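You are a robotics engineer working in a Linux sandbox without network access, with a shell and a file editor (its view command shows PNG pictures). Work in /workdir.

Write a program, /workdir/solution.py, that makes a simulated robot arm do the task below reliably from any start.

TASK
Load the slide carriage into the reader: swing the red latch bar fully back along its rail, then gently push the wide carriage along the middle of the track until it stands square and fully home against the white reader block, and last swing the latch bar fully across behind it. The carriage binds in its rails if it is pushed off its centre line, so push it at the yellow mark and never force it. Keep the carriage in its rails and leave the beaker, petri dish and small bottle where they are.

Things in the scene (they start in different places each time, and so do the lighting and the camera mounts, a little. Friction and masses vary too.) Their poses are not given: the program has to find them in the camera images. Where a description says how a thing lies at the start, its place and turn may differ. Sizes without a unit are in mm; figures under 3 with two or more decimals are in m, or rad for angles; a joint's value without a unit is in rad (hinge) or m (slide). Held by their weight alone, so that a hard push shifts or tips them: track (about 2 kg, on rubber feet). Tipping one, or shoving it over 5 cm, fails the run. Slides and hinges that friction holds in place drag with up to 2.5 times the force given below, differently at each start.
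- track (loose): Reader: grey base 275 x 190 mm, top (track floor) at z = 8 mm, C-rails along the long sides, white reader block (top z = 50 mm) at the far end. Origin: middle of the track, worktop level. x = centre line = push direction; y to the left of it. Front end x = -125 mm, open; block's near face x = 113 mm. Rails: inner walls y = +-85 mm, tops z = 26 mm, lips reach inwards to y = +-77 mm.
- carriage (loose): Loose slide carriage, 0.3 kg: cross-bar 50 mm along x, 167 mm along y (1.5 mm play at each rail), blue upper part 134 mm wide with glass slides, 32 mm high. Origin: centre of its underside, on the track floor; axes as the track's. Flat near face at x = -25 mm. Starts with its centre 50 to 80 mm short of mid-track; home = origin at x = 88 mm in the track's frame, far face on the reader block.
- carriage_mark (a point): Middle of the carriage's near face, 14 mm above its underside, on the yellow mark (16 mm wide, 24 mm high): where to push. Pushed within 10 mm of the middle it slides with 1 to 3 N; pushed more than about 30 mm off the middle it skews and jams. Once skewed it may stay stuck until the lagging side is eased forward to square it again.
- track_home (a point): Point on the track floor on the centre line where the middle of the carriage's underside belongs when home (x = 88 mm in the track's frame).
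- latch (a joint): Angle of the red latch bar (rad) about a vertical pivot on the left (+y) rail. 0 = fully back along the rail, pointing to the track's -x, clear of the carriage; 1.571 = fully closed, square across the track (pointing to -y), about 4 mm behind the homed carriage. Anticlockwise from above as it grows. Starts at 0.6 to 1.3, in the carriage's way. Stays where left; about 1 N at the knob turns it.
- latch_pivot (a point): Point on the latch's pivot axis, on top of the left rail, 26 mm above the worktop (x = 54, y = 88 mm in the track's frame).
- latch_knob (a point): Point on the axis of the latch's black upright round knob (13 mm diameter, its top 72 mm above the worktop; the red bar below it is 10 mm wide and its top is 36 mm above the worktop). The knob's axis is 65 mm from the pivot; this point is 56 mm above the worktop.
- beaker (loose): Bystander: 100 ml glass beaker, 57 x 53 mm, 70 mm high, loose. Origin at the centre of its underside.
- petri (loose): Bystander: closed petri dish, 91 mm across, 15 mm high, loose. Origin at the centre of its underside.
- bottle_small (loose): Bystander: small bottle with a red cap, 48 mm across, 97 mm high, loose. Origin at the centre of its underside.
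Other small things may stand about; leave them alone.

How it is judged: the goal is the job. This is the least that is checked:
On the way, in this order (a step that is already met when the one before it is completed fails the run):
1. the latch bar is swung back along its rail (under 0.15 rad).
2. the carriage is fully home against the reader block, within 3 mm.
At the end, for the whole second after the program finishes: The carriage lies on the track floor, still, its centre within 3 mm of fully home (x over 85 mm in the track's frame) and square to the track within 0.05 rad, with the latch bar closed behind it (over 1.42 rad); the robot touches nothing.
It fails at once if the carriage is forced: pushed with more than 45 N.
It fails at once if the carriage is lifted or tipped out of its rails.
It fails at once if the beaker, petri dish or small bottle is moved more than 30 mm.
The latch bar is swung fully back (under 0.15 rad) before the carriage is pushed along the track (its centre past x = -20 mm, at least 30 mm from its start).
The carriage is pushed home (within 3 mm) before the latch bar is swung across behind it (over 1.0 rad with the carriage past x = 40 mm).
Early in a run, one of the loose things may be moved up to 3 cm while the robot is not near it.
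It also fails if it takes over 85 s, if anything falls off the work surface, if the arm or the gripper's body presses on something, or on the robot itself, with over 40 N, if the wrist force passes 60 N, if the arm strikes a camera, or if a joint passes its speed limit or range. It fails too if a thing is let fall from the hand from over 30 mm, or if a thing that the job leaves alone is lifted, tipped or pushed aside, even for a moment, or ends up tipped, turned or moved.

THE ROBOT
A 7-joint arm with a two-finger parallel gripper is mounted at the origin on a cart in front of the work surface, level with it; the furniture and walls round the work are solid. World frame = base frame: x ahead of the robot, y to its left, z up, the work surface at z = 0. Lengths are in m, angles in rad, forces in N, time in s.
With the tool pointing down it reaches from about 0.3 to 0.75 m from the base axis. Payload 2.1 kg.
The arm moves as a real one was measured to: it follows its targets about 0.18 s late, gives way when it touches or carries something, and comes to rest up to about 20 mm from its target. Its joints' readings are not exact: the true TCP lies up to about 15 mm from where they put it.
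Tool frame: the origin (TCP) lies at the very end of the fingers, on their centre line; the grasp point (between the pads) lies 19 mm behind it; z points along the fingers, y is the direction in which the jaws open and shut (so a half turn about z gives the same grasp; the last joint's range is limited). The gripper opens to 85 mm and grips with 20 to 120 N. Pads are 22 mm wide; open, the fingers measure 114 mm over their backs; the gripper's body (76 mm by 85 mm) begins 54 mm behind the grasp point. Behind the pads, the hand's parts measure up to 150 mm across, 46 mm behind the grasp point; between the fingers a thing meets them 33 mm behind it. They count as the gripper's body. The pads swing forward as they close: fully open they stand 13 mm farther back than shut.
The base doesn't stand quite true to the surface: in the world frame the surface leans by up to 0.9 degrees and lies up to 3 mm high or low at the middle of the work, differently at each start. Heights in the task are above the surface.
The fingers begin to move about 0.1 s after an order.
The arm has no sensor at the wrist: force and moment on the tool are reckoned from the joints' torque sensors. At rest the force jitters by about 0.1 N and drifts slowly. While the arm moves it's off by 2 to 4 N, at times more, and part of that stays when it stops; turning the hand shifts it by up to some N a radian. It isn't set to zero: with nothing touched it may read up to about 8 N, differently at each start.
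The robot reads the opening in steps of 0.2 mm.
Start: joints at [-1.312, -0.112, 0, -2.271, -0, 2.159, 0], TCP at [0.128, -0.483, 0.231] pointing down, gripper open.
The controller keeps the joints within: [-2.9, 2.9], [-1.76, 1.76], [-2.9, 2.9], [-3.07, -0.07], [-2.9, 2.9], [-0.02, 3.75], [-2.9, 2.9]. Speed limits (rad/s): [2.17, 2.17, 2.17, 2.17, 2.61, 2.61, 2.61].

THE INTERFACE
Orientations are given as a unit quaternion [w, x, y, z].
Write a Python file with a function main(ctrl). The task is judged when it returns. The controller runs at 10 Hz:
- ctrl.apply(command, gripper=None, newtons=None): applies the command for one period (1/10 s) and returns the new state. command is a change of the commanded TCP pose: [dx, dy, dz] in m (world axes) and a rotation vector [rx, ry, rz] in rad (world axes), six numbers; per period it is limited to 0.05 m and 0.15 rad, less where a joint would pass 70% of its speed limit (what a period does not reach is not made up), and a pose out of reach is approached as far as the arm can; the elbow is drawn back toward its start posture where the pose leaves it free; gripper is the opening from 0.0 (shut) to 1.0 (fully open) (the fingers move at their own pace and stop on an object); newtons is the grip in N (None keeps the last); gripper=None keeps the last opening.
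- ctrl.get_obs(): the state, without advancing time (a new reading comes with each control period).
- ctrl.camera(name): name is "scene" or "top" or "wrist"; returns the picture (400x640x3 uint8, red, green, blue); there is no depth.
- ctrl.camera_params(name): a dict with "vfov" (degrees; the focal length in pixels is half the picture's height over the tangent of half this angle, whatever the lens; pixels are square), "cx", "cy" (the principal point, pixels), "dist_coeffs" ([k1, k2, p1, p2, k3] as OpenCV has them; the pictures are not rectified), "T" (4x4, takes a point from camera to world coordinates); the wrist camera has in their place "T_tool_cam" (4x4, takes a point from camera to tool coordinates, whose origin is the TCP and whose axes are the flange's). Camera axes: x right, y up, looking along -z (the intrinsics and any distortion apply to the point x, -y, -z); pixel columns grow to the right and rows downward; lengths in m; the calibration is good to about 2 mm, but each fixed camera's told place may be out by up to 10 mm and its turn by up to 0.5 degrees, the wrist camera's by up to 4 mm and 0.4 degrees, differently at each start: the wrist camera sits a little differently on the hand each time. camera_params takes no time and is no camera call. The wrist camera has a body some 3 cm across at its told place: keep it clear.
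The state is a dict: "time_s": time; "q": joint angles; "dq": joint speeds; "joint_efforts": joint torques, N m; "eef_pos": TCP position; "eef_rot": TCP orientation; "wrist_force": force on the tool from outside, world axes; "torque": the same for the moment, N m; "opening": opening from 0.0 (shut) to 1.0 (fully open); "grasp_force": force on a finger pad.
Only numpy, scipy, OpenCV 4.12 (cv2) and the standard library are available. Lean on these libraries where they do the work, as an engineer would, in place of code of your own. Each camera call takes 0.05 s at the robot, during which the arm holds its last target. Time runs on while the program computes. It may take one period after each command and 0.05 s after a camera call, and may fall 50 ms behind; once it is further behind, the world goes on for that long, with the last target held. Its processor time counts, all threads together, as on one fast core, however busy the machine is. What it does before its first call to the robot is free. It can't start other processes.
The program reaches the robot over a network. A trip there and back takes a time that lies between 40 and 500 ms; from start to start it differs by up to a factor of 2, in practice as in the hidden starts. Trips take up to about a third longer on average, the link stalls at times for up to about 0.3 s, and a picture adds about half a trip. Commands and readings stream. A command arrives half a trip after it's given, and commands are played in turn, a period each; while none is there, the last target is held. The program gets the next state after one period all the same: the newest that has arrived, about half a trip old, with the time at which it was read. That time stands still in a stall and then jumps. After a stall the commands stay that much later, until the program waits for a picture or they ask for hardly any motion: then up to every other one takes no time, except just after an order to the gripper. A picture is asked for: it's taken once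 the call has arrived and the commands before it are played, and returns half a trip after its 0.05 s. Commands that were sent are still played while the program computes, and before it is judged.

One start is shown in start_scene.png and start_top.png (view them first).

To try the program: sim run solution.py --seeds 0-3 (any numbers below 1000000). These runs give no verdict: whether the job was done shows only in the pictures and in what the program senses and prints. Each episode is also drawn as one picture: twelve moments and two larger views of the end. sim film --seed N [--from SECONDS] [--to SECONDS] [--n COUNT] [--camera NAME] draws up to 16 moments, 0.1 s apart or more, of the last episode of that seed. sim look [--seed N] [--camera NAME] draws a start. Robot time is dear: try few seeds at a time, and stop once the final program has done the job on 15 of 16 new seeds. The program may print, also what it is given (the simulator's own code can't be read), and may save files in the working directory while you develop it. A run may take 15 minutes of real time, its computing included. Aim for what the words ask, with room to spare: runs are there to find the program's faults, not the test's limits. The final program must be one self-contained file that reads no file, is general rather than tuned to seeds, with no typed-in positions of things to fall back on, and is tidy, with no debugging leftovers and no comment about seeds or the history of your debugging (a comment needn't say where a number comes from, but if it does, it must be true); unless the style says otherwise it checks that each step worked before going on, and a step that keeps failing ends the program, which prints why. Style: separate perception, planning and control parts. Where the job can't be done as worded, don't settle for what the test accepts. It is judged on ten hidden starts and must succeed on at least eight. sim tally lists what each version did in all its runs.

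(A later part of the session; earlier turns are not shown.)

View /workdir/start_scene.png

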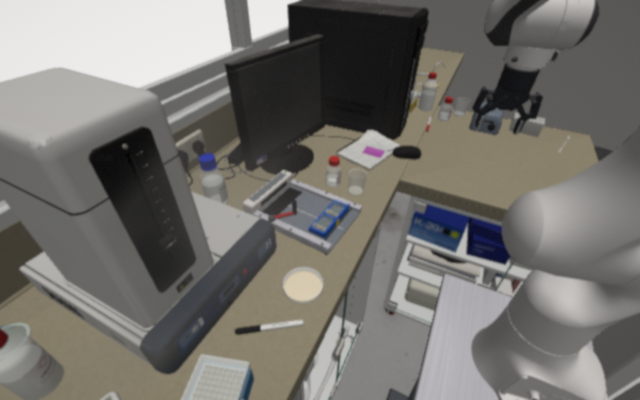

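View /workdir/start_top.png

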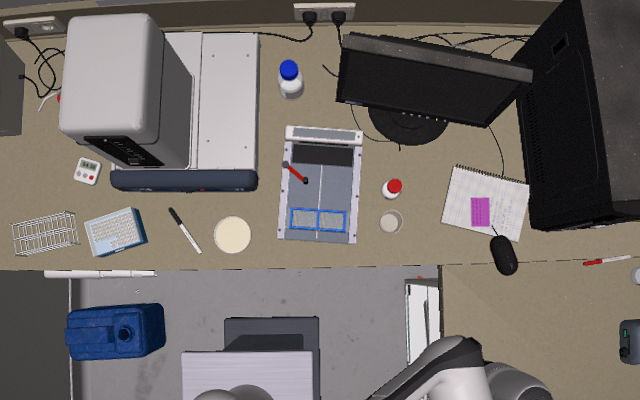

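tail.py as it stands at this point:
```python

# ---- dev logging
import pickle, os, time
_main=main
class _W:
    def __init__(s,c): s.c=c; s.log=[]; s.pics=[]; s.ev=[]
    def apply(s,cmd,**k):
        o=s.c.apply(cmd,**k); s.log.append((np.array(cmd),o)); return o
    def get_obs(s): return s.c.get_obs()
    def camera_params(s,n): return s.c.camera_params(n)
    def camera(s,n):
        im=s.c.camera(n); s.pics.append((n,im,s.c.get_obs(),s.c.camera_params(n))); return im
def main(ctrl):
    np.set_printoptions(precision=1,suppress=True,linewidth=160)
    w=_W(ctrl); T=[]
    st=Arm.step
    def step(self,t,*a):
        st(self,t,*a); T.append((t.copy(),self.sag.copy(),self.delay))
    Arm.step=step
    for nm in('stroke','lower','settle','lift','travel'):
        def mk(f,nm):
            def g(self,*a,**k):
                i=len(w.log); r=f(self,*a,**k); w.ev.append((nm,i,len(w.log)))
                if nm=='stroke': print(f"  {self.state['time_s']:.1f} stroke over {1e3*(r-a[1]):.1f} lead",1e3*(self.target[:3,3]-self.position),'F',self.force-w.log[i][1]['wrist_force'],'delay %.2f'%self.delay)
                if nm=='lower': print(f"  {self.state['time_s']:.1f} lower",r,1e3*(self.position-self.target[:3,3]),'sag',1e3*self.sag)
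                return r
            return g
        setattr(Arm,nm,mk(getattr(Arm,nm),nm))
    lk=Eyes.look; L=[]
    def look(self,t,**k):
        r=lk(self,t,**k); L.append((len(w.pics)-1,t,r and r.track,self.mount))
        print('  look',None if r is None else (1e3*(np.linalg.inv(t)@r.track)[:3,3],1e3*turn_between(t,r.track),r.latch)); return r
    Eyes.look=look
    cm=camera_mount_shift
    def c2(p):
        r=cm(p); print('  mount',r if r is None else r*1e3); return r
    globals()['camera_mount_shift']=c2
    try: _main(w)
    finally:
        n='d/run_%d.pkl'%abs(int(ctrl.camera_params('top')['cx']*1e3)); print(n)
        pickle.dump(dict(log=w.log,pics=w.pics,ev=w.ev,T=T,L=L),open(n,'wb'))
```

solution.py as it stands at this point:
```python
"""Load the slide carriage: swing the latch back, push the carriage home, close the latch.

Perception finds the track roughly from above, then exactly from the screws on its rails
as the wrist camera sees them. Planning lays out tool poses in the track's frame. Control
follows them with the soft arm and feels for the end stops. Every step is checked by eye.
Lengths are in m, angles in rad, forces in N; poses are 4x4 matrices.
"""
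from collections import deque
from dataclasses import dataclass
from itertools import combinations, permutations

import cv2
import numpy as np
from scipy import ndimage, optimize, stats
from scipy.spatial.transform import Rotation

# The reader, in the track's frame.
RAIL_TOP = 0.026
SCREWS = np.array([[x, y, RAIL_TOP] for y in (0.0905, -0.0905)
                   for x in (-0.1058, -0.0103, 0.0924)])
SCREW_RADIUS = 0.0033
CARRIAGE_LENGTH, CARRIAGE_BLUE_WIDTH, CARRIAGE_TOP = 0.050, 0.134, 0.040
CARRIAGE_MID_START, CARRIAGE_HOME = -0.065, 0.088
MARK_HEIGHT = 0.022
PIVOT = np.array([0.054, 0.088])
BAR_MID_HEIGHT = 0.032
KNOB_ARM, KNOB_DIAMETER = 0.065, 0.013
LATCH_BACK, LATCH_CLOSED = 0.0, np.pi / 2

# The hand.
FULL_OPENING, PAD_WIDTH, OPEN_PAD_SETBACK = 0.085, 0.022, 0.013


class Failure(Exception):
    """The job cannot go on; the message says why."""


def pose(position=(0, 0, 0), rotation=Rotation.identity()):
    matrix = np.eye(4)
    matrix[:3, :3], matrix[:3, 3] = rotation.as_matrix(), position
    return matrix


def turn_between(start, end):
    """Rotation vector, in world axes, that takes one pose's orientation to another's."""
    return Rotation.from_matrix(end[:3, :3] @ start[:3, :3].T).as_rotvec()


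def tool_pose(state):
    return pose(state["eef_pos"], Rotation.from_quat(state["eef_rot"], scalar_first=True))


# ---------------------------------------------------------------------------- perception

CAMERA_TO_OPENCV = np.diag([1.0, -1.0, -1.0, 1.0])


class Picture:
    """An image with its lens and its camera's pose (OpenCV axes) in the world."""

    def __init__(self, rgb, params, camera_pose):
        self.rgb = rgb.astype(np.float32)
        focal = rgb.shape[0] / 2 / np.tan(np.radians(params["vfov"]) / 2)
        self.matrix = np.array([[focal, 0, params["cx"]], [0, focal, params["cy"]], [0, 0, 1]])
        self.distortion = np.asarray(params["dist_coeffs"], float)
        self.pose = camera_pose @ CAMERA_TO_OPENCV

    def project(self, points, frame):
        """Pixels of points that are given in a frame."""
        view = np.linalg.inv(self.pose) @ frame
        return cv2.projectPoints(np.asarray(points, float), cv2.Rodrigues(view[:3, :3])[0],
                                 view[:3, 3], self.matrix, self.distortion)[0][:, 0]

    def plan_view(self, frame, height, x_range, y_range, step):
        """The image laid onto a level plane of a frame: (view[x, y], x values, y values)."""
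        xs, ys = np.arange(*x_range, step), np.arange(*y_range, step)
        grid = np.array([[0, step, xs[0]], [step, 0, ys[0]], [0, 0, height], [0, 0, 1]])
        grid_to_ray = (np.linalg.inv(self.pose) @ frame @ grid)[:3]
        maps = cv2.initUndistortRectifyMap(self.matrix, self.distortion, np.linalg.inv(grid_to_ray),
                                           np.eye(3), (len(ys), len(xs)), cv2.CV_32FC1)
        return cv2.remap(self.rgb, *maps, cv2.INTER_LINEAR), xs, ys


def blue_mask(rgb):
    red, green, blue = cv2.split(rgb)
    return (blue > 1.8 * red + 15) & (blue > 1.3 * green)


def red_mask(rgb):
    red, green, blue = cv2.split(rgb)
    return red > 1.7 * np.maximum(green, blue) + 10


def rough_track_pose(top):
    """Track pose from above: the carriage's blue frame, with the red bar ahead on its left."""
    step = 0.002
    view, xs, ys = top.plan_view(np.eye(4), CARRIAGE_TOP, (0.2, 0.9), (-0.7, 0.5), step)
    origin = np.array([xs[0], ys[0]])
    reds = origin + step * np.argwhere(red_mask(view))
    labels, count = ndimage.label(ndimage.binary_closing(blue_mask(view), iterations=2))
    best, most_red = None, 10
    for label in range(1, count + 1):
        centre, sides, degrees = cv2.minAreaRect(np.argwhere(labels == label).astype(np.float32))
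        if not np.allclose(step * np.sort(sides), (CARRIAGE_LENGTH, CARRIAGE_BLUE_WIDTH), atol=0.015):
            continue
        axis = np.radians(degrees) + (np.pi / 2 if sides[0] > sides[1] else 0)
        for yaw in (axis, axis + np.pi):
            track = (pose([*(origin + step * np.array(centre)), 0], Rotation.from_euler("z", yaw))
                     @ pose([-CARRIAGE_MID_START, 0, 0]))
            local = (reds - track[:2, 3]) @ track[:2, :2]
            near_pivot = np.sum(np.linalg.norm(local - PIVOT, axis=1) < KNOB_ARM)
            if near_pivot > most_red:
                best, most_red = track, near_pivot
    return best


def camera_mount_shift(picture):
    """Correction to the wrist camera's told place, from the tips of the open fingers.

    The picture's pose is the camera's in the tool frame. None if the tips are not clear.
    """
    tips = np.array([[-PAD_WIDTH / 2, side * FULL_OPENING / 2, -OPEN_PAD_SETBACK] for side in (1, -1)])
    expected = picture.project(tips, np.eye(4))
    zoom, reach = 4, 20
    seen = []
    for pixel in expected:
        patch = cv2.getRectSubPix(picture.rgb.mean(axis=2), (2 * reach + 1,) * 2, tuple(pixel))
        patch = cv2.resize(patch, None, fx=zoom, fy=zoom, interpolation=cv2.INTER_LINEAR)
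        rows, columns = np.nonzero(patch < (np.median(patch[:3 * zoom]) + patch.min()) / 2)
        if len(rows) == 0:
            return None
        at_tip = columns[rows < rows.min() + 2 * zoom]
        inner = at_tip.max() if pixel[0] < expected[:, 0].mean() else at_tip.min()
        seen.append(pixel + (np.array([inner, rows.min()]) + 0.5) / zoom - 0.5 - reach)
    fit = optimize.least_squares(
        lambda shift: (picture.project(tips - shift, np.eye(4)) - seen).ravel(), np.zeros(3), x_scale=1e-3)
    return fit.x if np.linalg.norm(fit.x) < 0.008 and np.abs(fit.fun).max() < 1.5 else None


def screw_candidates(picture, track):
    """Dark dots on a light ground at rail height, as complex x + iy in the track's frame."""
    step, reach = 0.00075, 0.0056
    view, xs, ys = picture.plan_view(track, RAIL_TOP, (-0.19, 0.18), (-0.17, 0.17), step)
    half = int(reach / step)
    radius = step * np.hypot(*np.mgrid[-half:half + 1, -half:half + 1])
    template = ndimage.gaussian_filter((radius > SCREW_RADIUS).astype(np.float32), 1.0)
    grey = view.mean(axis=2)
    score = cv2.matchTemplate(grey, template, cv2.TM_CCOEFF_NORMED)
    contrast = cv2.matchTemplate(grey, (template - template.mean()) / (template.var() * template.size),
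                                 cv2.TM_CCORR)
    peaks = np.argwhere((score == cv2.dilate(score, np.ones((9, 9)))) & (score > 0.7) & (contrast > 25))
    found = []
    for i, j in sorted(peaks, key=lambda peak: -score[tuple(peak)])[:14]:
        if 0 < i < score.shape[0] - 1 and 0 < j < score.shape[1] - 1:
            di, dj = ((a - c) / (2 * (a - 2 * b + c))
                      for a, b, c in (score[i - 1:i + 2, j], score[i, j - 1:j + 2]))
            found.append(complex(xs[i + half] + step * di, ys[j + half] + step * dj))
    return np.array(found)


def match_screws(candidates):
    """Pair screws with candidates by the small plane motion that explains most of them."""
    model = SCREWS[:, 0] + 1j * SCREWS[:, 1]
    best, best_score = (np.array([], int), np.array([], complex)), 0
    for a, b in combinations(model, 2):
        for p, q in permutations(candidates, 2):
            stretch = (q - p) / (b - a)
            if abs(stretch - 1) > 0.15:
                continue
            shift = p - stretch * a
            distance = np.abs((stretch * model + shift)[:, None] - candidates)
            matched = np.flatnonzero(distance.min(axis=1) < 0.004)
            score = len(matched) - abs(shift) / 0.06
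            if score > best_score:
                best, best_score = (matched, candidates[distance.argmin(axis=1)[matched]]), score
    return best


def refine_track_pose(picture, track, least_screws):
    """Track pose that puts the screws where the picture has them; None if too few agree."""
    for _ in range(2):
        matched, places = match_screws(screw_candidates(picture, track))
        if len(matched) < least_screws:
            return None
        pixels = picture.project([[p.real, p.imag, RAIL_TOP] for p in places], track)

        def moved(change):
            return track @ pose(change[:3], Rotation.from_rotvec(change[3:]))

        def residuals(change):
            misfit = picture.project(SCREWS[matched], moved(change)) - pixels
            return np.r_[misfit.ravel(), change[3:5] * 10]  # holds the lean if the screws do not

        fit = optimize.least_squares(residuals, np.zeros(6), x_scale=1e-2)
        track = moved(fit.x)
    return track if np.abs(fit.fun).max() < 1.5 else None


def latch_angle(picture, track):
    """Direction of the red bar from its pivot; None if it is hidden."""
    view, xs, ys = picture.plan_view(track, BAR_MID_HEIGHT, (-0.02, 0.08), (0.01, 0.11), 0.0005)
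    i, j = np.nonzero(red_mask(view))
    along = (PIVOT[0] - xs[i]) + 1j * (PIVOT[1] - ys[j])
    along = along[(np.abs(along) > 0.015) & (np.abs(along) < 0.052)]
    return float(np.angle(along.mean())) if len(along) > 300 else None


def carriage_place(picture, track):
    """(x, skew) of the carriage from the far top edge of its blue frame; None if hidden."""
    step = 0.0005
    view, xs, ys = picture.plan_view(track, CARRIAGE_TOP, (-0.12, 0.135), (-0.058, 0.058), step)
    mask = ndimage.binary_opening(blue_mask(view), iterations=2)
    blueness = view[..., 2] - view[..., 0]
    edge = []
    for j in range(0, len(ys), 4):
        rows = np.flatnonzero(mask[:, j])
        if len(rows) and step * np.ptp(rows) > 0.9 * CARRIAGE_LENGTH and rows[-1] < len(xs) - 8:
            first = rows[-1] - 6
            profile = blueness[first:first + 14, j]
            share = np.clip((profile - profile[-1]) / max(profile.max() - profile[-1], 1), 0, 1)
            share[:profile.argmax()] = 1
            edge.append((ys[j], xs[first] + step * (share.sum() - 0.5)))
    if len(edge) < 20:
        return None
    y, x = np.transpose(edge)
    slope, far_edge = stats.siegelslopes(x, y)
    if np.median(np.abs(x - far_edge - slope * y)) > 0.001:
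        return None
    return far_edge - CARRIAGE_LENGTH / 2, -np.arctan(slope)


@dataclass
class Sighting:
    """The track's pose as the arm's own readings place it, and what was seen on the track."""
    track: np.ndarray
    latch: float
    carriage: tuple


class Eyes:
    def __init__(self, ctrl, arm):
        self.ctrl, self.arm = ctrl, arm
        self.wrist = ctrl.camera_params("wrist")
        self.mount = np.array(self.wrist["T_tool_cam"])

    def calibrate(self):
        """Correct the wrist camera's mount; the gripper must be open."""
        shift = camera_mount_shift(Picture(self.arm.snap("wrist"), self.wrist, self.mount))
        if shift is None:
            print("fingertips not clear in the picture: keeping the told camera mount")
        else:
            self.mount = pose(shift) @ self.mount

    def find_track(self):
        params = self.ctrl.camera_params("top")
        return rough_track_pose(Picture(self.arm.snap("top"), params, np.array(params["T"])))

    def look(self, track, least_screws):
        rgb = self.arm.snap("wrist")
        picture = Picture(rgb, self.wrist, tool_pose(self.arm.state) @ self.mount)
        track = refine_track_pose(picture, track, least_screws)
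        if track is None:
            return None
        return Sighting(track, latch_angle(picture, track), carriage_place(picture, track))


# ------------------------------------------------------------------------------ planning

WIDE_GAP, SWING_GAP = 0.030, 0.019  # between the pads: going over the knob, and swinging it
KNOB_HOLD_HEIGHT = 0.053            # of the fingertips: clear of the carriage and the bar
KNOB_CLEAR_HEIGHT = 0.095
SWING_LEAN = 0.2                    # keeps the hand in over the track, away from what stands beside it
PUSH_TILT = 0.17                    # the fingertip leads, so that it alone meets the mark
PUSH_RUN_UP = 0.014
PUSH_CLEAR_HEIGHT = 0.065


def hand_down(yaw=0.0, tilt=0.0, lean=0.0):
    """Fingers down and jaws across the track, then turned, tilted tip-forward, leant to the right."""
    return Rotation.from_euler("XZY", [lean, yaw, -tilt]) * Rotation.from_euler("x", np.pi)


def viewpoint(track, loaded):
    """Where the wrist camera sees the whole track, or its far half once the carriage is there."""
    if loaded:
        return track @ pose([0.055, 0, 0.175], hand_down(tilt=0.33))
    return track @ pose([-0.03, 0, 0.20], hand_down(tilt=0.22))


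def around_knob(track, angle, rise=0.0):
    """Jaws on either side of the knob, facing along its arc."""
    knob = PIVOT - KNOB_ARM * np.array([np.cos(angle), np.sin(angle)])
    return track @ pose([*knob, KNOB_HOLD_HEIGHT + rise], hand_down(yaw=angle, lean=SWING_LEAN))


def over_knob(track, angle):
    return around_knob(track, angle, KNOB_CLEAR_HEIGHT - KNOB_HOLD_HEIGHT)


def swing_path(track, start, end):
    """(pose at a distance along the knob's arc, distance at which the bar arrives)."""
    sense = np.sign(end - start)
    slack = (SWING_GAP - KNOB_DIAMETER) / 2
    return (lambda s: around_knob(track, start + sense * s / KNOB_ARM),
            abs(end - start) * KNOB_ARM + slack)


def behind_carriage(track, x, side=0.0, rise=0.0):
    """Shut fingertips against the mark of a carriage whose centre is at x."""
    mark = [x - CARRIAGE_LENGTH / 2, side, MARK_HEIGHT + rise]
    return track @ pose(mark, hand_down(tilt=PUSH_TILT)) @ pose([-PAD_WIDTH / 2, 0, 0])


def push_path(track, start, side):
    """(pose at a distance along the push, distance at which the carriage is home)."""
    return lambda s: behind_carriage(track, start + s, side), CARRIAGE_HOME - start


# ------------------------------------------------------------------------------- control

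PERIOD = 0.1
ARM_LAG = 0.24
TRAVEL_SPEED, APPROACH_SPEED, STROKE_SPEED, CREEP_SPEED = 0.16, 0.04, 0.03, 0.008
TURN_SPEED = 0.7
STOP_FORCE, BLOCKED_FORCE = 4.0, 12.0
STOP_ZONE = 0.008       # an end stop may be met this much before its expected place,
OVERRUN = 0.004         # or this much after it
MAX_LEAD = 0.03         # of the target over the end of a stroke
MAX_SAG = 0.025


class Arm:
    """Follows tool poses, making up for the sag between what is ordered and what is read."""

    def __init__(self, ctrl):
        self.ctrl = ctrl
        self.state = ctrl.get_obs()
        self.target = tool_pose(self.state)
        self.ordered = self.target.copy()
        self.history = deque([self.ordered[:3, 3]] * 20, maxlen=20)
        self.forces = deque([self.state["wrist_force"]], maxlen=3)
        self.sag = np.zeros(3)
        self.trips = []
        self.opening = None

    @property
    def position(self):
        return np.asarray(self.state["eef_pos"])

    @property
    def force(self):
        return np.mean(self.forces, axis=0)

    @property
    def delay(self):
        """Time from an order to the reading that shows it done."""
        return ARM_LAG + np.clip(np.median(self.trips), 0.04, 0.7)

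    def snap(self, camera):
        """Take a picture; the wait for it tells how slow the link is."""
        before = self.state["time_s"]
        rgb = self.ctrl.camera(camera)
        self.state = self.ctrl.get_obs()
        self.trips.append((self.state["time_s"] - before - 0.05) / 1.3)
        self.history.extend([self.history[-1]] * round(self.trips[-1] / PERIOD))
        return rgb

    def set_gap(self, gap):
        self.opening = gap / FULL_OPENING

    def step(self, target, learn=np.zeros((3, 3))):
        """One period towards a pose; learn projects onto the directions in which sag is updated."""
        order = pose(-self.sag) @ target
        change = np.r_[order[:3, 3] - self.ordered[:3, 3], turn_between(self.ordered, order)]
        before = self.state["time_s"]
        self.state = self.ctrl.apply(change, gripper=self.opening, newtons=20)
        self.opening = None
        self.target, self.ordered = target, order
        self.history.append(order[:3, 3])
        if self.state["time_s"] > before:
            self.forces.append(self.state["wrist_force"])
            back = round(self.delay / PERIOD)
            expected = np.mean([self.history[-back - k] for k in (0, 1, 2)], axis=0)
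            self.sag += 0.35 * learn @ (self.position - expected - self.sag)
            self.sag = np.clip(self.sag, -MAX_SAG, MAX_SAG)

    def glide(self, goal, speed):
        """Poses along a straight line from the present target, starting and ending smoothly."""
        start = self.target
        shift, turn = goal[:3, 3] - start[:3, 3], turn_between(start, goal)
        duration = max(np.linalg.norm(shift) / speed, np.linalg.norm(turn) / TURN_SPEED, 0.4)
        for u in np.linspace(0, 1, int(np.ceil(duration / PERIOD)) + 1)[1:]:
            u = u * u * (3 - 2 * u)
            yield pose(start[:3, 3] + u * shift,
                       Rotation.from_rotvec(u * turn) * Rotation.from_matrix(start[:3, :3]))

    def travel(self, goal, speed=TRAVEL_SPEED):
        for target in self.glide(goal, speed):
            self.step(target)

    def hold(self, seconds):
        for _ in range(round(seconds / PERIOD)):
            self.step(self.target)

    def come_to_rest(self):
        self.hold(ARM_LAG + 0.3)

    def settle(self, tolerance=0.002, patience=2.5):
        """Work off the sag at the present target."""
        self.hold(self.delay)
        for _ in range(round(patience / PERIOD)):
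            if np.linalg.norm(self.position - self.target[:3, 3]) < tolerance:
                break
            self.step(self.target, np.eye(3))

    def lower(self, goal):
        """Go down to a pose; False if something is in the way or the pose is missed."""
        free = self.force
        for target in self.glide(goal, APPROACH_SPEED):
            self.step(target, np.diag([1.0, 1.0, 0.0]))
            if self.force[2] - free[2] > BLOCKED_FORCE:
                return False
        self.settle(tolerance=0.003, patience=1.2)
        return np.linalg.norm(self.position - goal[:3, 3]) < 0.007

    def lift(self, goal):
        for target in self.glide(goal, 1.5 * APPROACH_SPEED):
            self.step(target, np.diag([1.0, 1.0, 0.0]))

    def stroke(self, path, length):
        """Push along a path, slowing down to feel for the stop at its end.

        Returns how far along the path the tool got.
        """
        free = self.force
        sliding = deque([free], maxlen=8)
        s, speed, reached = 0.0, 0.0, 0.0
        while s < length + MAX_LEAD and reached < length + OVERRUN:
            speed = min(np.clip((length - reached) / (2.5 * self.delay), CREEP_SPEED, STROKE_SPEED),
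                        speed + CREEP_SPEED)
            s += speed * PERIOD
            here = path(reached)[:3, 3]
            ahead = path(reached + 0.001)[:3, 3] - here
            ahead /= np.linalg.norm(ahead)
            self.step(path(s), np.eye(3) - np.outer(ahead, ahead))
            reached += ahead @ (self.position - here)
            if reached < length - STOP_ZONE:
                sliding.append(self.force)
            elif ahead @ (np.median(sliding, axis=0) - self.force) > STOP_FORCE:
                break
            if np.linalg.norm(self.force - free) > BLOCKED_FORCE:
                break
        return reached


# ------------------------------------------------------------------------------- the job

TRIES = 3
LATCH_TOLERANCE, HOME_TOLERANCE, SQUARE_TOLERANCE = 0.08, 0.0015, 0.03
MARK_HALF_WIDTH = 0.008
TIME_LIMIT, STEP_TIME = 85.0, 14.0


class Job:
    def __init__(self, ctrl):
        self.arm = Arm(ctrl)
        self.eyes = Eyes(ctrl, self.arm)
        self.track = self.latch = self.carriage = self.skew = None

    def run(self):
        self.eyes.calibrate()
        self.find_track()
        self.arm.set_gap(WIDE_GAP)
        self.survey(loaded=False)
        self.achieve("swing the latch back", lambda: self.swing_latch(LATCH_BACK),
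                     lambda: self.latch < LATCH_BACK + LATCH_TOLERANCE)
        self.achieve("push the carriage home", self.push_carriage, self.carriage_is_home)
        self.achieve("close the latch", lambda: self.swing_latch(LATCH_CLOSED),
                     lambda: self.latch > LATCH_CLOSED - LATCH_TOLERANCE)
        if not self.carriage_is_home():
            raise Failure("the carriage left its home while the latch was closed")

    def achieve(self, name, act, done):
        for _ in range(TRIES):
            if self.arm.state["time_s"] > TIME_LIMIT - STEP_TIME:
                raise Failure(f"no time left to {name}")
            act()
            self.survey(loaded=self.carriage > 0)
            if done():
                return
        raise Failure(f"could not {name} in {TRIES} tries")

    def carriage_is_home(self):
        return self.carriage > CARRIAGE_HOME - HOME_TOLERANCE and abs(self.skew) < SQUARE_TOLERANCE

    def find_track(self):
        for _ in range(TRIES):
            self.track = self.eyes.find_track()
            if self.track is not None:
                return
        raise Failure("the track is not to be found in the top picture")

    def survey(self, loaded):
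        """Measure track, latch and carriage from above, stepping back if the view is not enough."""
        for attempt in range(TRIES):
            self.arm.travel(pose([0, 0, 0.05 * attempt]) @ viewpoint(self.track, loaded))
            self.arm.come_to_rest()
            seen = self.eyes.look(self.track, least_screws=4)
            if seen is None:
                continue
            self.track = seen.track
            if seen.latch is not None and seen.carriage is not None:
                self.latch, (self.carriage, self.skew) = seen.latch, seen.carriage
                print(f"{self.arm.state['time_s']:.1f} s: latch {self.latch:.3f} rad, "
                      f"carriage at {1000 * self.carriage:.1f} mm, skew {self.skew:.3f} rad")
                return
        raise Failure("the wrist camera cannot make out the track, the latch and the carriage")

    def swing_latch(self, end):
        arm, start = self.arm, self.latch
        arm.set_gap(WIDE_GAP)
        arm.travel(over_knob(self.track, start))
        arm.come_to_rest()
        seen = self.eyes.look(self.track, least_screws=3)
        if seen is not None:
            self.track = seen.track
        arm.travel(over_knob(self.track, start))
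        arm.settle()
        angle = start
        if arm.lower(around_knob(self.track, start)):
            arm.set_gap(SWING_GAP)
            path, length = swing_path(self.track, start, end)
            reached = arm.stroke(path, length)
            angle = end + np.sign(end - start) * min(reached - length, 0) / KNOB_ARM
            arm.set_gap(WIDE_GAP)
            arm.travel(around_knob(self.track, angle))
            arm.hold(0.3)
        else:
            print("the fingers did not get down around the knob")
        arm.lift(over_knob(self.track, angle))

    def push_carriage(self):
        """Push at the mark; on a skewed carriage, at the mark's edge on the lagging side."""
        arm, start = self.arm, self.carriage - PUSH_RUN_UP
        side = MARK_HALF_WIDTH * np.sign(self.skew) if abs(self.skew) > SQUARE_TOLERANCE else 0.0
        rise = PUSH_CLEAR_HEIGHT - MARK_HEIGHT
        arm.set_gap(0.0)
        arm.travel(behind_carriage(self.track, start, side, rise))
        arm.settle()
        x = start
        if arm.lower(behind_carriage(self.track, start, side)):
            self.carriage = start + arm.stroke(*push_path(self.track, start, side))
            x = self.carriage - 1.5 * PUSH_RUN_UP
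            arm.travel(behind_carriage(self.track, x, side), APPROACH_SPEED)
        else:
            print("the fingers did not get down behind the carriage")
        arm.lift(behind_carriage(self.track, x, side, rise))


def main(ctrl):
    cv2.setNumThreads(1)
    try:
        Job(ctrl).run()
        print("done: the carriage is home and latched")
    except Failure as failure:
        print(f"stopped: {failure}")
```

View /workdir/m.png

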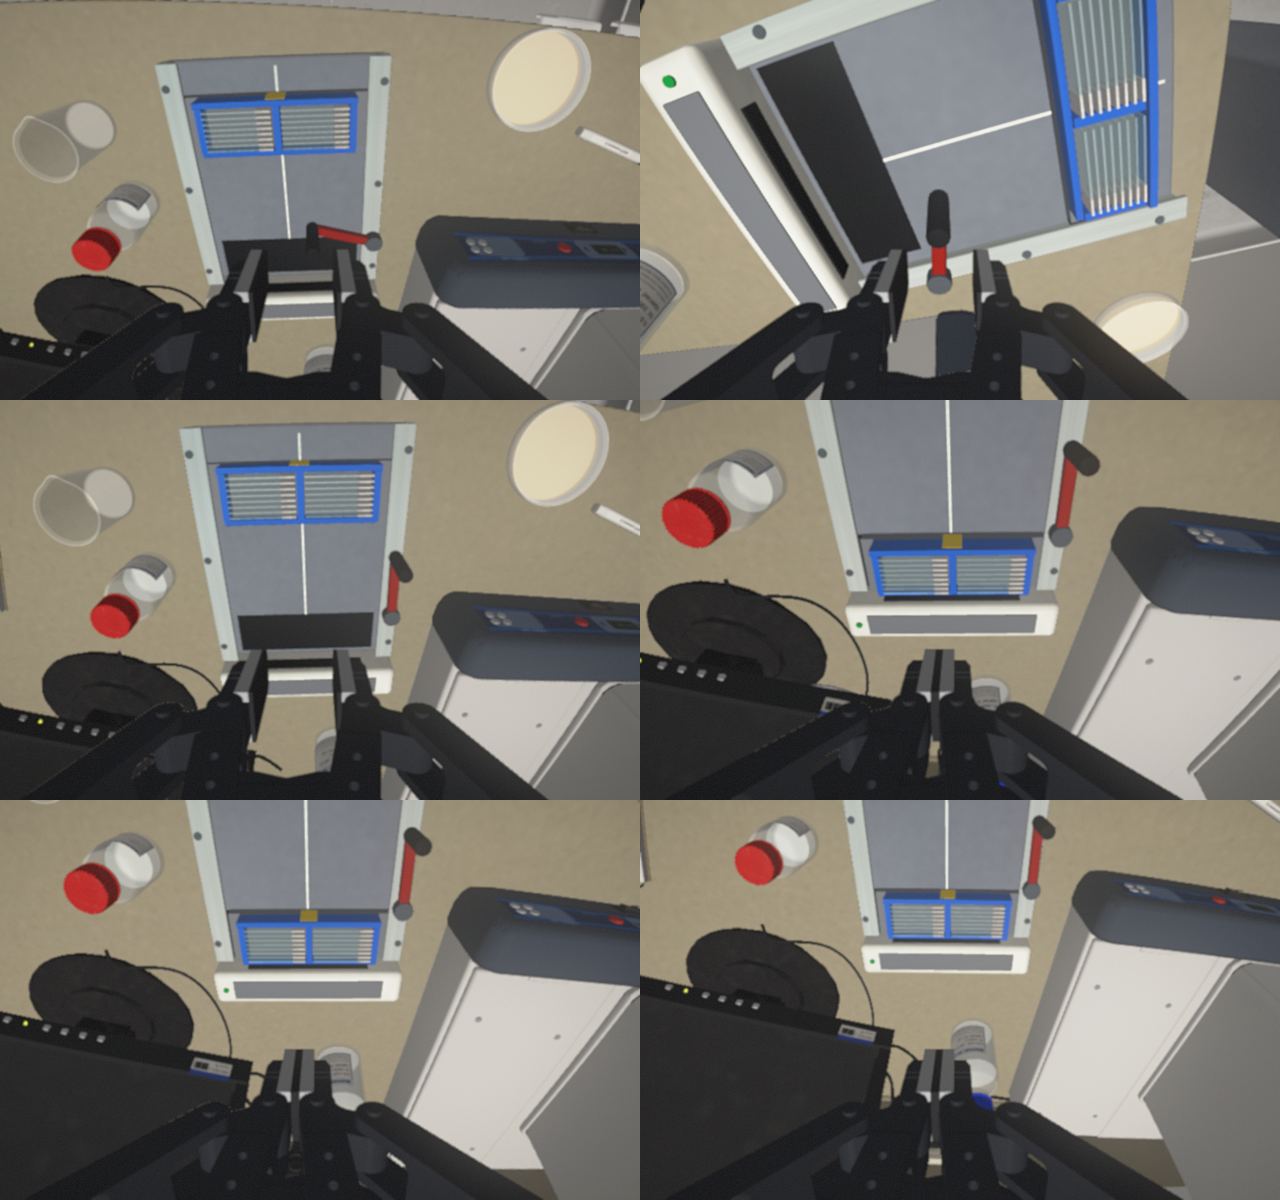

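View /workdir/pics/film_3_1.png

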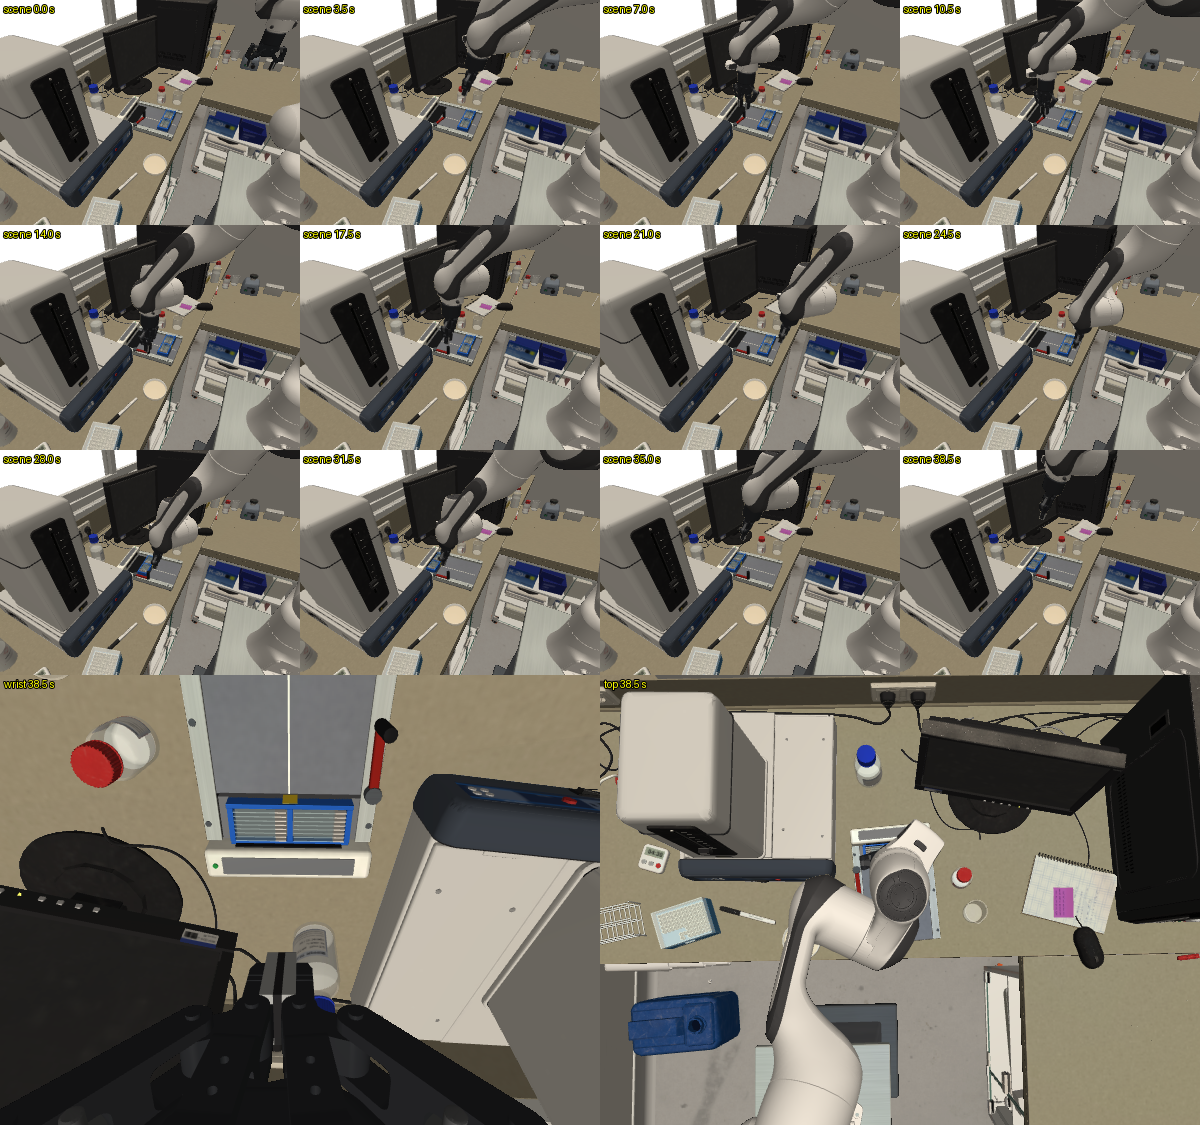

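```bash
cd /workdir; cat > t2.py <<'E'
import pickle,time,numpy as np
from solution import *
np.set_printoptions(precision=4,suppress=True)
log,pics=pickle.load(open('d/p1.pkl','rb'))
D=pickle.load(open('d/run_325795.pkl','rb'));mount=D['L'][0][3];tr=D['L'][0][2]
out=[]
for p in [pics[i] for i in (3,5,8,9,12,13)]+D['pics'][2:]:
    P=Picture(p[1],p[3],tool_pose(p[2])@mount);r=refine_track_pose(P,tr,3)
    v,xs,ys=P.plan_view(r,.036,(-.03,.075),(0,.105),.0003);m=red_mask(v)
    v=np.ascontiguousarray(v[:,:,::-1]).astype('u1')
    cv2.drawContours(v,cv2.findContours(m.astype('u1'),0,1)[0],-1,(0,255,0))
    cv2.circle(v,(int(.088/.0003),int(.084/.0003)),3,(255,255,0),-1);out.append(v[:350,:350])
    print((np.linalg.inv(r)@P.pose)[:3,3],latch_angle(P,r),carriage_place(P,r))
cv2.imwrite('m.png',np.vstack([np.hstack(out[i:i+4]) for i in (0,4,8)]))
E
python3 t2.py
```

View /workdir/m.png

```text
[-0.1538  0.04    0.3542] 1.3089621825308204 (np.float64(-0.07362471547101929), np.float64(-0.0009427827369700063))
[-0.125   0.0329  0.2945] 1.3036948066133647 (np.float64(-0.0734090060864497), np.float64(-0.0007918971138323993))
[-0.064  -0.      0.2544] 1.2892376053232764 (np.float64(-0.0718813893982492), np.float64(-0.0009770703217081055))
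[-0.0005 -0.0527  0.2603] 1.2534342052301262 (np.float64(-0.06944580617194632), np.float64(-0.0004366941041805967))
[-0.1043  0.0307  0.2226] 1.3110739448648947 None
[-0.1472  0.0344  0.3461] 1.3041090883965882 (np.float64(-0.07357630930464201), np.float64(6.73277429557674e-05))
[-0.1641  0.0302  0.3136] 1.3128802699901911 (np.float64(-0.07421292549169875), np.float64(-0.00017213293203249006))
[ 0.0016 -0.0744  0.2137] 1.2693965085213177 (np.float64(-0.06864379398664452), np.float64(-0.00071362324052254))
[-0.1402  0.0071  0.3255] 0.0013562496574620454 (np.float64(-0.07348217872910506), np.float64(-0.000390879692936551))
[-0.0703  0.009   0.2802] -0.005641270323045529 None
[-0.0741  0.0095  0.3299] -0.0012775206833471997 (np.float64(0.08367928049013446), np.float64(0.0020108548742103784))
[-0.0732  0.0068  0.3793] -0.001895436680170329 (np.float64(0.08423822021195196), np.float64(0.0017159168612983818))
```

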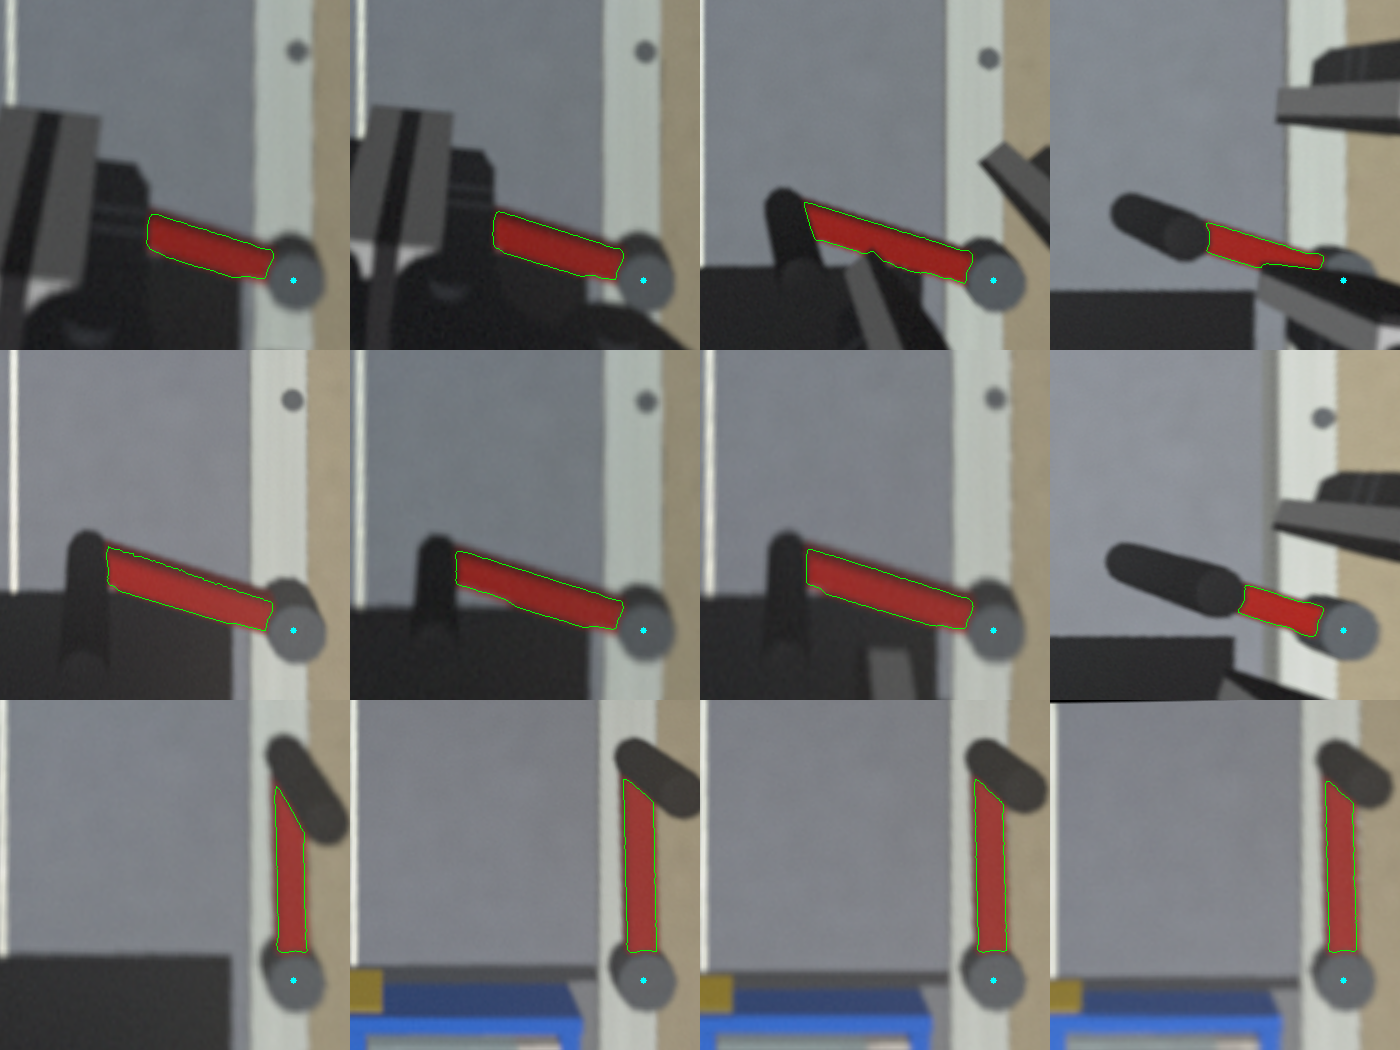

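```bash
cd /workdir; python3 - <<'E'
import re
s=open('solution.py').read()
def rep(a,b):
    global s
    assert s.count(a)==1,a
    s=s.replace(a,b)
def between(a,b,new):
    global s
    i=s.index(a);j=s.index(b,i);s=s[:i]+new+s[j:]
rep("BAR_MID_HEIGHT = 0.032","BAR_HEIGHT = 0.034      # of the middle of its visible red")
rep("track, BAR_MID_HEIGHT,","track, BAR_HEIGHT,")
rep("CARRIAGE_MID_START,","CARRIAGE_WALL = 0.006   # thickness of its near blue wall\nCARRIAGE_MID_START,") if False else None
rep("CARRIAGE_MID_START, CARRIAGE_HOME =","CARRIAGE_WALL = 0.006   # thickness of its near blue wall\nCARRIAGE_MID_START, CARRIAGE_HOME =")
between("def carriage_place","@dataclass",'''def carriage_place(picture, track):
    """(x, skew) of the carriage from the inner top edge of its near wall; None if hidden."""
    step, reach = 0.0005, 7
    view, xs, ys = picture.plan_view(track, CARRIAGE_TOP, (-0.135, 0.10), (-0.055, 0.055), step)
    mask = ndimage.binary_opening(blue_mask(view), iterations=2)
    blueness = view[..., 2] - view[..., 0]
    edge = []
    for j in np.flatnonzero(np.abs(ys) > 0.01)[::3]:
        ends = np.flatnonzero(mask[:-1, j] & ~mask[1:, j])
        if len(ends) and reach <= ends[0] < len(xs) - reach:
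            first = ends[0] - reach
            profile = blueness[first:first + 2 * reach, j]
            share = np.clip((profile - profile[-1]) / max(profile.max() - profile[-1], 1), 0, 1)
            share[:profile.argmax()] = 1
            edge.append((ys[j], xs[first] + step * (share.sum() - 0.5)))
    if len(edge) < 20:
        return None
    y, x = np.transpose(edge)
    slope, middle = stats.siegelslopes(x, y)
    on_line = np.abs(x - middle - slope * y) < 0.001
    if on_line.mean() < 0.5:
        return None
    slope, middle = np.polyfit(y[on_line], x[on_line], 1)
    return middle - CARRIAGE_WALL + CARRIAGE_LENGTH / 2, -np.arctan(slope)


''')
between("def viewpoint","def around_knob",'''def viewpoint(track):
    """Where the wrist camera sees the whole track past the fingers."""
    return track @ pose([-0.03, 0, 0.215], hand_down(tilt=0.26))


''')
between("def around_knob","def swing_path",'''def raised(target, height):
    return pose([0, 0, height]) @ target


def around_knob(track, angle):
    """Jaws on either side of the knob, facing along its arc."""
    knob = PIVOT - KNOB_ARM * np.array([np.cos(angle), np.sin(angle)])
    return track @ pose([*knob, KNOB_HOLD_HEIGHT], hand_down(yaw=angle, lean=SWING_LEAN))


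''')
rep("""KNOB_HOLD_HEIGHT = 0.053            # of the fingertips: clear of the carriage and the bar
KNOB_CLEAR_HEIGHT = 0.095
""","""KNOB_HOLD_HEIGHT = 0.055            # of the fingertips: clear of the carriage and the bar
HOVER = 0.042                       # above a working pose: clear of the knob or the carriage
""")
rep("PUSH_CLEAR_HEIGHT = 0.065\n","")
rep("side=0.0, rise=0.0):","side):")
rep("MARK_HEIGHT + rise]","MARK_HEIGHT]")
rep("OVERRUN = 0.004 ","OVERRUN = 0.006 ")
between("    def lift(self","# ------------------------------------------------------------------------------- the job",'''    def withdraw(self, goal):
        for target in self.glide(goal, APPROACH_SPEED):
            self.step(target)

    def stroke(self, path, length):
        """Push along a path, slowing down to feel for the stop at its end, and then ease off.

        The force reading drifts as the arm moves, so it is compared with its recent past.
        Returns the direction of the push at its end.
        """
        sliding = deque([self.force], maxlen=20)
        progress = deque([0.0], maxlen=4)
        s = speed = 0.0
        while s < length + MAX_LEAD and progress[-1] < length + OVERRUN:
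            reached = progress[-1]
            speed = min(np.clip((length - reached) / (2.5 * self.delay), CREEP_SPEED, STROKE_SPEED),
                        speed + CREEP_SPEED)
            s += speed * PERIOD
            here = path(reached)[:3, 3]
            ahead = path(reached + 0.001)[:3, 3] - here
            ahead /= np.linalg.norm(ahead)
            self.step(path(s), np.eye(3) - np.outer(ahead, ahead))
            progress.append(reached + ahead @ (self.position - here))
            extra = np.median(sliding, axis=0) - self.force
            if np.linalg.norm(extra) > BLOCKED_FORCE:
                break
            if progress[-1] < length - STOP_ZONE:
                sliding.append(self.force)
            elif ahead @ extra > STOP_FORCE and progress[-1] - progress[0] < 0.0005:
                break
        self.ease_off(ahead)
        return ahead

    def ease_off(self, ahead):
        """Take the load off a contact that lies ahead, leaving the tool where it is."""
        self.sag -= ahead * (ahead @ self.sag)
        resting = self.target.copy()
        resting[:3, 3] = self.position - 0.002 * ahead
        self.travel(resting)
        self.hold(0.2)


''')
rep("self.survey(loaded=False)","self.survey()")
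rep("self.survey(loaded=self.carriage > 0)","self.survey()")
rep("def survey(self, loaded):","def survey(self):")
rep("pose([0, 0, 0.05 * attempt]) @ viewpoint(self.track, loaded)","raised(viewpoint(self.track), 0.04 * attempt)")
between("    def swing_latch","def main",'''    def swing_latch(self, end):
        """Take the knob loosely between the pads and lead it round to its stop."""
        arm = self.arm
        arm.set_gap(WIDE_GAP)
        arm.travel(raised(around_knob(self.track, self.latch), HOVER))
        arm.come_to_rest()
        seen = self.eyes.look(self.track, least_screws=3)
        if seen is not None:
            self.track = seen.track
        start = around_knob(self.track, self.latch)
        arm.travel(raised(start, HOVER))
        arm.settle()
        if arm.lower(start):
            arm.set_gap(SWING_GAP)
            arm.stroke(*swing_path(self.track, self.latch, end))
            arm.set_gap(WIDE_GAP)
            arm.hold(0.3)
        else:
            print("the fingers did not get down around the knob")
        arm.withdraw(raised(arm.target, HOVER))

    def push_carriage(self):
        """Push at the mark; on a skewed carriage, at the mark's edge on the lagging side."""
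        arm = self.arm
        side = MARK_HALF_WIDTH * np.sign(self.skew) if abs(self.skew) > SQUARE_TOLERANCE else 0.0
        path, length = push_path(self.track, self.carriage - PUSH_RUN_UP, side)
        arm.set_gap(0.0)
        arm.travel(raised(path(0), HOVER))
        arm.settle()
        if arm.lower(path(0)):
            ahead = arm.stroke(path, length)
            arm.withdraw(raised(pose(-PUSH_RUN_UP * ahead) @ arm.target, 0.006))
        else:
            print("the fingers did not get down behind the carriage")
        arm.withdraw(raised(arm.target, HOVER))


''')
open('solution.py','w').write(s)
t=open('tail.py').read()
t=t.replace("'lift',","'ease_off',")
t=t.replace("""                i=len(w.log); r=f""","""                if nm=='ease_off': print(f"  {self.state['time_s']:.1f} stroke end at",1e3*(np.linalg.inv([l[2] for l in L if l[2] is not None][-1])@np.r_[self.position,1])[:3],"lead",1e3*(self.ordered[:3,3]-self.position),'delay %.2f'%self.delay)
                i=len(w.log); r=f""")
t='\n'.join(l for l in t.split('\n') if "nm=='stroke'" not in l)
open('tail.py','w').write(t)
E
python3 t2.py; cat solution.py tail.py > dev.py
```

```text
[-0.1538  0.04    0.3542] 1.2692546774900775 (np.float64(-0.07247927144326258), np.float64(-0.0004656275854441869))
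[-0.125   0.0329  0.2945] 1.2650323399144874 (np.float64(-0.07249829631549637), np.float64(-0.000727651727320019))
[-0.064  -0.      0.2544] 1.265274929239563 (np.float64(-0.07183331685409697), np.float64(-0.0007238259718099542))
[-0.0005 -0.0527  0.2603] 1.249668194149019 (np.float64(-0.07223956497561768), np.float64(-0.0017722878018778384))
[-0.1043  0.0307  0.2226] 1.2688754384053644 (np.float64(-0.029556339106554308), np.float64(-0.00034608165525645525))
[-0.1472  0.0344  0.3461] 1.269137787531873 (np.float64(-0.07252637657308109), np.float64(-0.0006230299391550028))
[-0.1641  0.0302  0.3136] 1.2715082915125315 (np.float64(-0.07255385721789265), np.float64(-0.0003312143368117583))
[ 0.0016 -0.0744  0.2137] 1.2677602966849972 (np.float64(-0.07204076467749482), np.float64(0.00032856745755939406))
[-0.1402  0.0071  0.3255] 0.0177325623853637 (np.float64(-0.07245436700993435), np.float64(-0.00027161188703266634))
[-0.0703  0.009   0.2802] 0.013581224588583922 (np.float64(0.08690837536164142), np.float64(9.59954606752648e-05))
[-0.0741  0.0095  0.3299] 0.014212663938471658 (np.float64(0.08689828765841355), np.float64(-0.0025071319042049103))
[-0.0732  0.0068  0.3793] 0.01211695442550001 (np.float64(0.08704396484765205), np.float64(-0.0005877643680057364))
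```

```bash
cd /workdir; sed -i 's/CARRIAGE_WALL = 0.006/CARRIAGE_WALL = 0.005/' solution.py; cat solution.py tail.py > dev.py; sim run dev.py --seeds 1-4
```

```text
seed 1: ran (53.74 s, 0.33 s of it while the program computed)
  peaks (forces smoothed over 0.04 s; joint_speed as a share of its limit): {'wrist_N': 5.78, 'joint_speed': 0.37}
  printed:
      mount [-3.1 -1.8  2.5]
      look (array([ 17.5, -22.6,   5. ]), array([-21. ,  -3. ,  11.6]), 1.2720123454889283)
    4.3 s: latch 1.272 rad, carriage at -71.6 mm, skew -0.001 rad
      look (array([-1.1, -1. , -0.5]), array([1.8, 4.4, 2.1]), 1.2665775132836694)
      10.4 lower True [-0.9 -0.7  0.9] sag [-7.   6.3 -2.2]
      16.1 stroke end at [-6.5 94.3 55.4] lead [-4.5 18.6  7.2] delay 0.36
      look (array([ 0.2,  0. , -0.1]), array([-2.8, -4.4, -2.9]), -0.005433749410518208)
    19.8 s: latch -0.005 rad, carriage at -71.5 mm, skew -0.000 rad
      24.6 lower True [ 0.5 -0.4 -0.3] sag [-7.9  4.7  0.6]
      32.4 stroke end at [53.9  0.8 19.8] lead [18.2 -1.9  3.7] delay 0.36
      look (array([-0.2, -0.2, -0.1]), array([-0.7,  0.5, -0.2]), -0.0070925201285640645)
    36.3 s: latch -0.007 rad, carriage at 87.9 mm, skew -0.000 rad
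      look None
      41.7 lower True [-0.8 -0.1  2.9] sag [-9.5 -2.3 -0.8]
      47.0 stroke end at [57.7 22.8 54.1] lead [13.3 -1.2  4.4] delay 0.36
      look (array([-0.,  0.,  0.]), array([-0.1,  1.3, -0.2]), 1.5655619546972224)
    52.4 s: latch 1.566 rad, carriage at 87.9 mm, skew -0.002 rad
    done: the carriage is home and latched
    d/run_325795.pkl
seed 2: ran (51.23 s, 0.36 s of it while the program computed)
  peaks (forces smoothed over 0.04 s; joint_speed as a share of its limit): {'wrist_N': 8.16, 'joint_speed': 0.43}
  printed:
      mount [-4.5  1.5  1.4]
      look (array([ -1. , -11.4,   4. ]), array([ -6.7, -15.5,   9.8]), 0.7969154244000348)
    3.9 s: latch 0.797 rad, carriage at -63.0 mm, skew -0.001 rad
      look (array([-1.2, -0.7, -0.2]), array([-0.4,  4.3,  2.1]), 0.8127310216120787)
      8.8 lower True [-0.8  0.3  2. ] sag [-8.9  2.9 -3.4]
      13.6 stroke end at [-7.3 93.4 55.5] lead [ 4.7 18.   6.3] delay 0.35
      look (array([ 0.7,  0.6, -0.5]), array([-1.2, -4.2, -2.1]), -0.018602610154869463)
    17.3 s: latch -0.019 rad, carriage at -62.9 mm, skew -0.001 rad
      21.9 lower True [-0.9  0.3  1.4] sag [-7.3  4.5  1. ]
      29.7 stroke end at [53.1  1.  19.3] lead [22.6 -9.1  7.3] delay 0.35
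      look (array([ 0.2, -0. ,  0.4]), array([ 0.7, -0.1, -0.3]), -0.01497331880109414)
    33.7 s: latch -0.015 rad, carriage at 87.8 mm, skew 0.000 rad
      look (array([0.2, 0.9, 0.9]), array([5.7, 1.6, 2.3]), -0.01272049068015193)
      38.8 lower True [-0.2  1.2  1.2] sag [-10.4  -0.   -2. ]
      44.3 stroke end at [55.4 26.  53.5] lead [ 17.7 -12.4   5. ] delay 0.35
      look (array([-0.6, -1.2, -1.1]), array([-5.5, -0.9, -2.1]), 1.5551881301586246)
    49.8 s: latch 1.555 rad, carriage at 87.8 mm, skew -0.002 rad
    done: the carriage is home and latched
    d/run_325795.pkl
seed 3: ran (54.18 s, 0.39 s of it while the program computed)
  peaks (forces smoothed over 0.04 s; joint_speed as a share of its limit): {'wrist_N': 7.43, 'joint_speed': 0.4}
  printed:
      mount [-1.4  1.1  3.3]
      look (array([18.9, -0.6,  2.8]), array([-17.2, -28.3,  12.1]), 1.2143606745624813)
    3.8 s: latch 1.214 rad, carriage at -78.2 mm, skew -0.001 rad
      look (array([-0.3, -0.6, -0.4]), array([3.8, 0.3, 2.7]), 1.2168383391094455)
      9.2 lower True [-1.3 -0.8  0.7] sag [-7.4  6.9 -1.8]
      15.3 stroke end at [-7.4 94.9 55.9] lead [ 2.9 19.8  2.9] delay 0.31
      look (array([0.5, 0.4, 0.1]), array([-4.7, -2.3, -2.5]), -0.013312677069799396)
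    19.0 s: latch -0.013 rad, carriage at -78.1 mm, skew -0.001 rad
      23.6 lower True [ 0.5 -0.5 -0.4] sag [-7.7  4.8  1. ]
      31.9 stroke end at [53.3  0.1 19.5] lead [21.6  1.1  4.4] delay 0.32
      look (array([ 0. , -0.2,  0.1]), array([ 0. , -0.3, -0.5]), -0.013177975131551757)
    35.8 s: latch -0.013 rad, carriage at 87.8 mm, skew -0.000 rad
      look (array([0.8, 2. , 0.2]), array([  1.5, -14.9,   1.8]), -0.007207870378430087)
      41.3 lower True [-0.5  1.2  1.6] sag [-9.5 -0.8 -0.4]
      47.4 stroke end at [56.7 24.5 54.9] lead [20.7 -3.2  4. ] delay 0.32
      look (array([-1.1, -2.2, -0.4]), array([-3. , 16.6, -2.4]), 1.5580855153869382)
    52.8 s: latch 1.558 rad, carriage at 87.7 mm, skew 0.001 rad
    done: the carriage is home and latched
    d/run_325795.pkl
seed 4: ran (50.97 s, 0.41 s of it while the program computed)
  peaks (forces smoothed over 0.04 s; joint_speed as a share of its limit): {'wrist_N': 8.22, 'joint_speed': 0.46}
  printed:
      mount [-1.   0.9 -1.4]
      look (array([14.3, -9.2,  8.3]), array([-25.5,  -6.8,  24.1]), 0.9293042079325134)
    4.2 s: latch 0.929 rad, carriage at -62.5 mm, skew -0.001 rad
      look (array([-0.9, -0.7, -0.4]), array([4.7, 2.1, 0.2]), 0.939663407591955)
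      9.1 lower True [-0.4  0.3  1.1] sag [-9.5  1.1 -3. ]
      14.5 stroke end at [-8.1 94.2 55.1] lead [ 6.9 16.1  7.5] delay 0.33
      look (array([1. , 0.2, 0.2]), array([-3.8, -2.7, -3.3]), -0.012076382552698649)
    18.2 s: latch -0.012 rad, carriage at -62.5 mm, skew -0.001 rad
      22.8 lower True [-0.2 -2.3 -0.4] sag [-7.7  5.2  0.7]
      30.2 stroke end at [51.6  0.7 19.9] lead [19.4 -2.9  4.1] delay 0.33
      look (array([-0. ,  0.3,  0. ]), array([ 0.2, -0.6,  0.3]), -0.0131182341223926)
    34.2 s: latch -0.013 rad, carriage at 88.0 mm, skew 0.000 rad
      look (array([-0.1,  1.8,  1.6]), array([37.1, 22.8,  5.2]), -0.016564749821529688)
      38.7 lower True [-1.4  0.4  1.7] sag [-9.6 -0.3 -2.5]
      44.1 stroke end at [53.4 26.4 53.7] lead [ 18.6 -13.    3.8] delay 0.33
      look (array([-0.4, -2.9, -2. ]), array([-38.1, -21. ,  -6.3]), 1.5619450380431705)
    49.6 s: latch 1.562 rad, carriage at 88.0 mm, skew 0.002 rad
    done: the carriage is home and latched
    d/run_325795.pkl
seed 1 drawn, picture: /workdir/pics/film_7_1.png
seed 2 drawn, picture: /workdir/pics/film_7_2.png
seed 3 drawn, picture: /workdir/pics/film_7_3.png
seed 4 drawn, picture: /workdir/pics/film_7_4.png
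4 run
```

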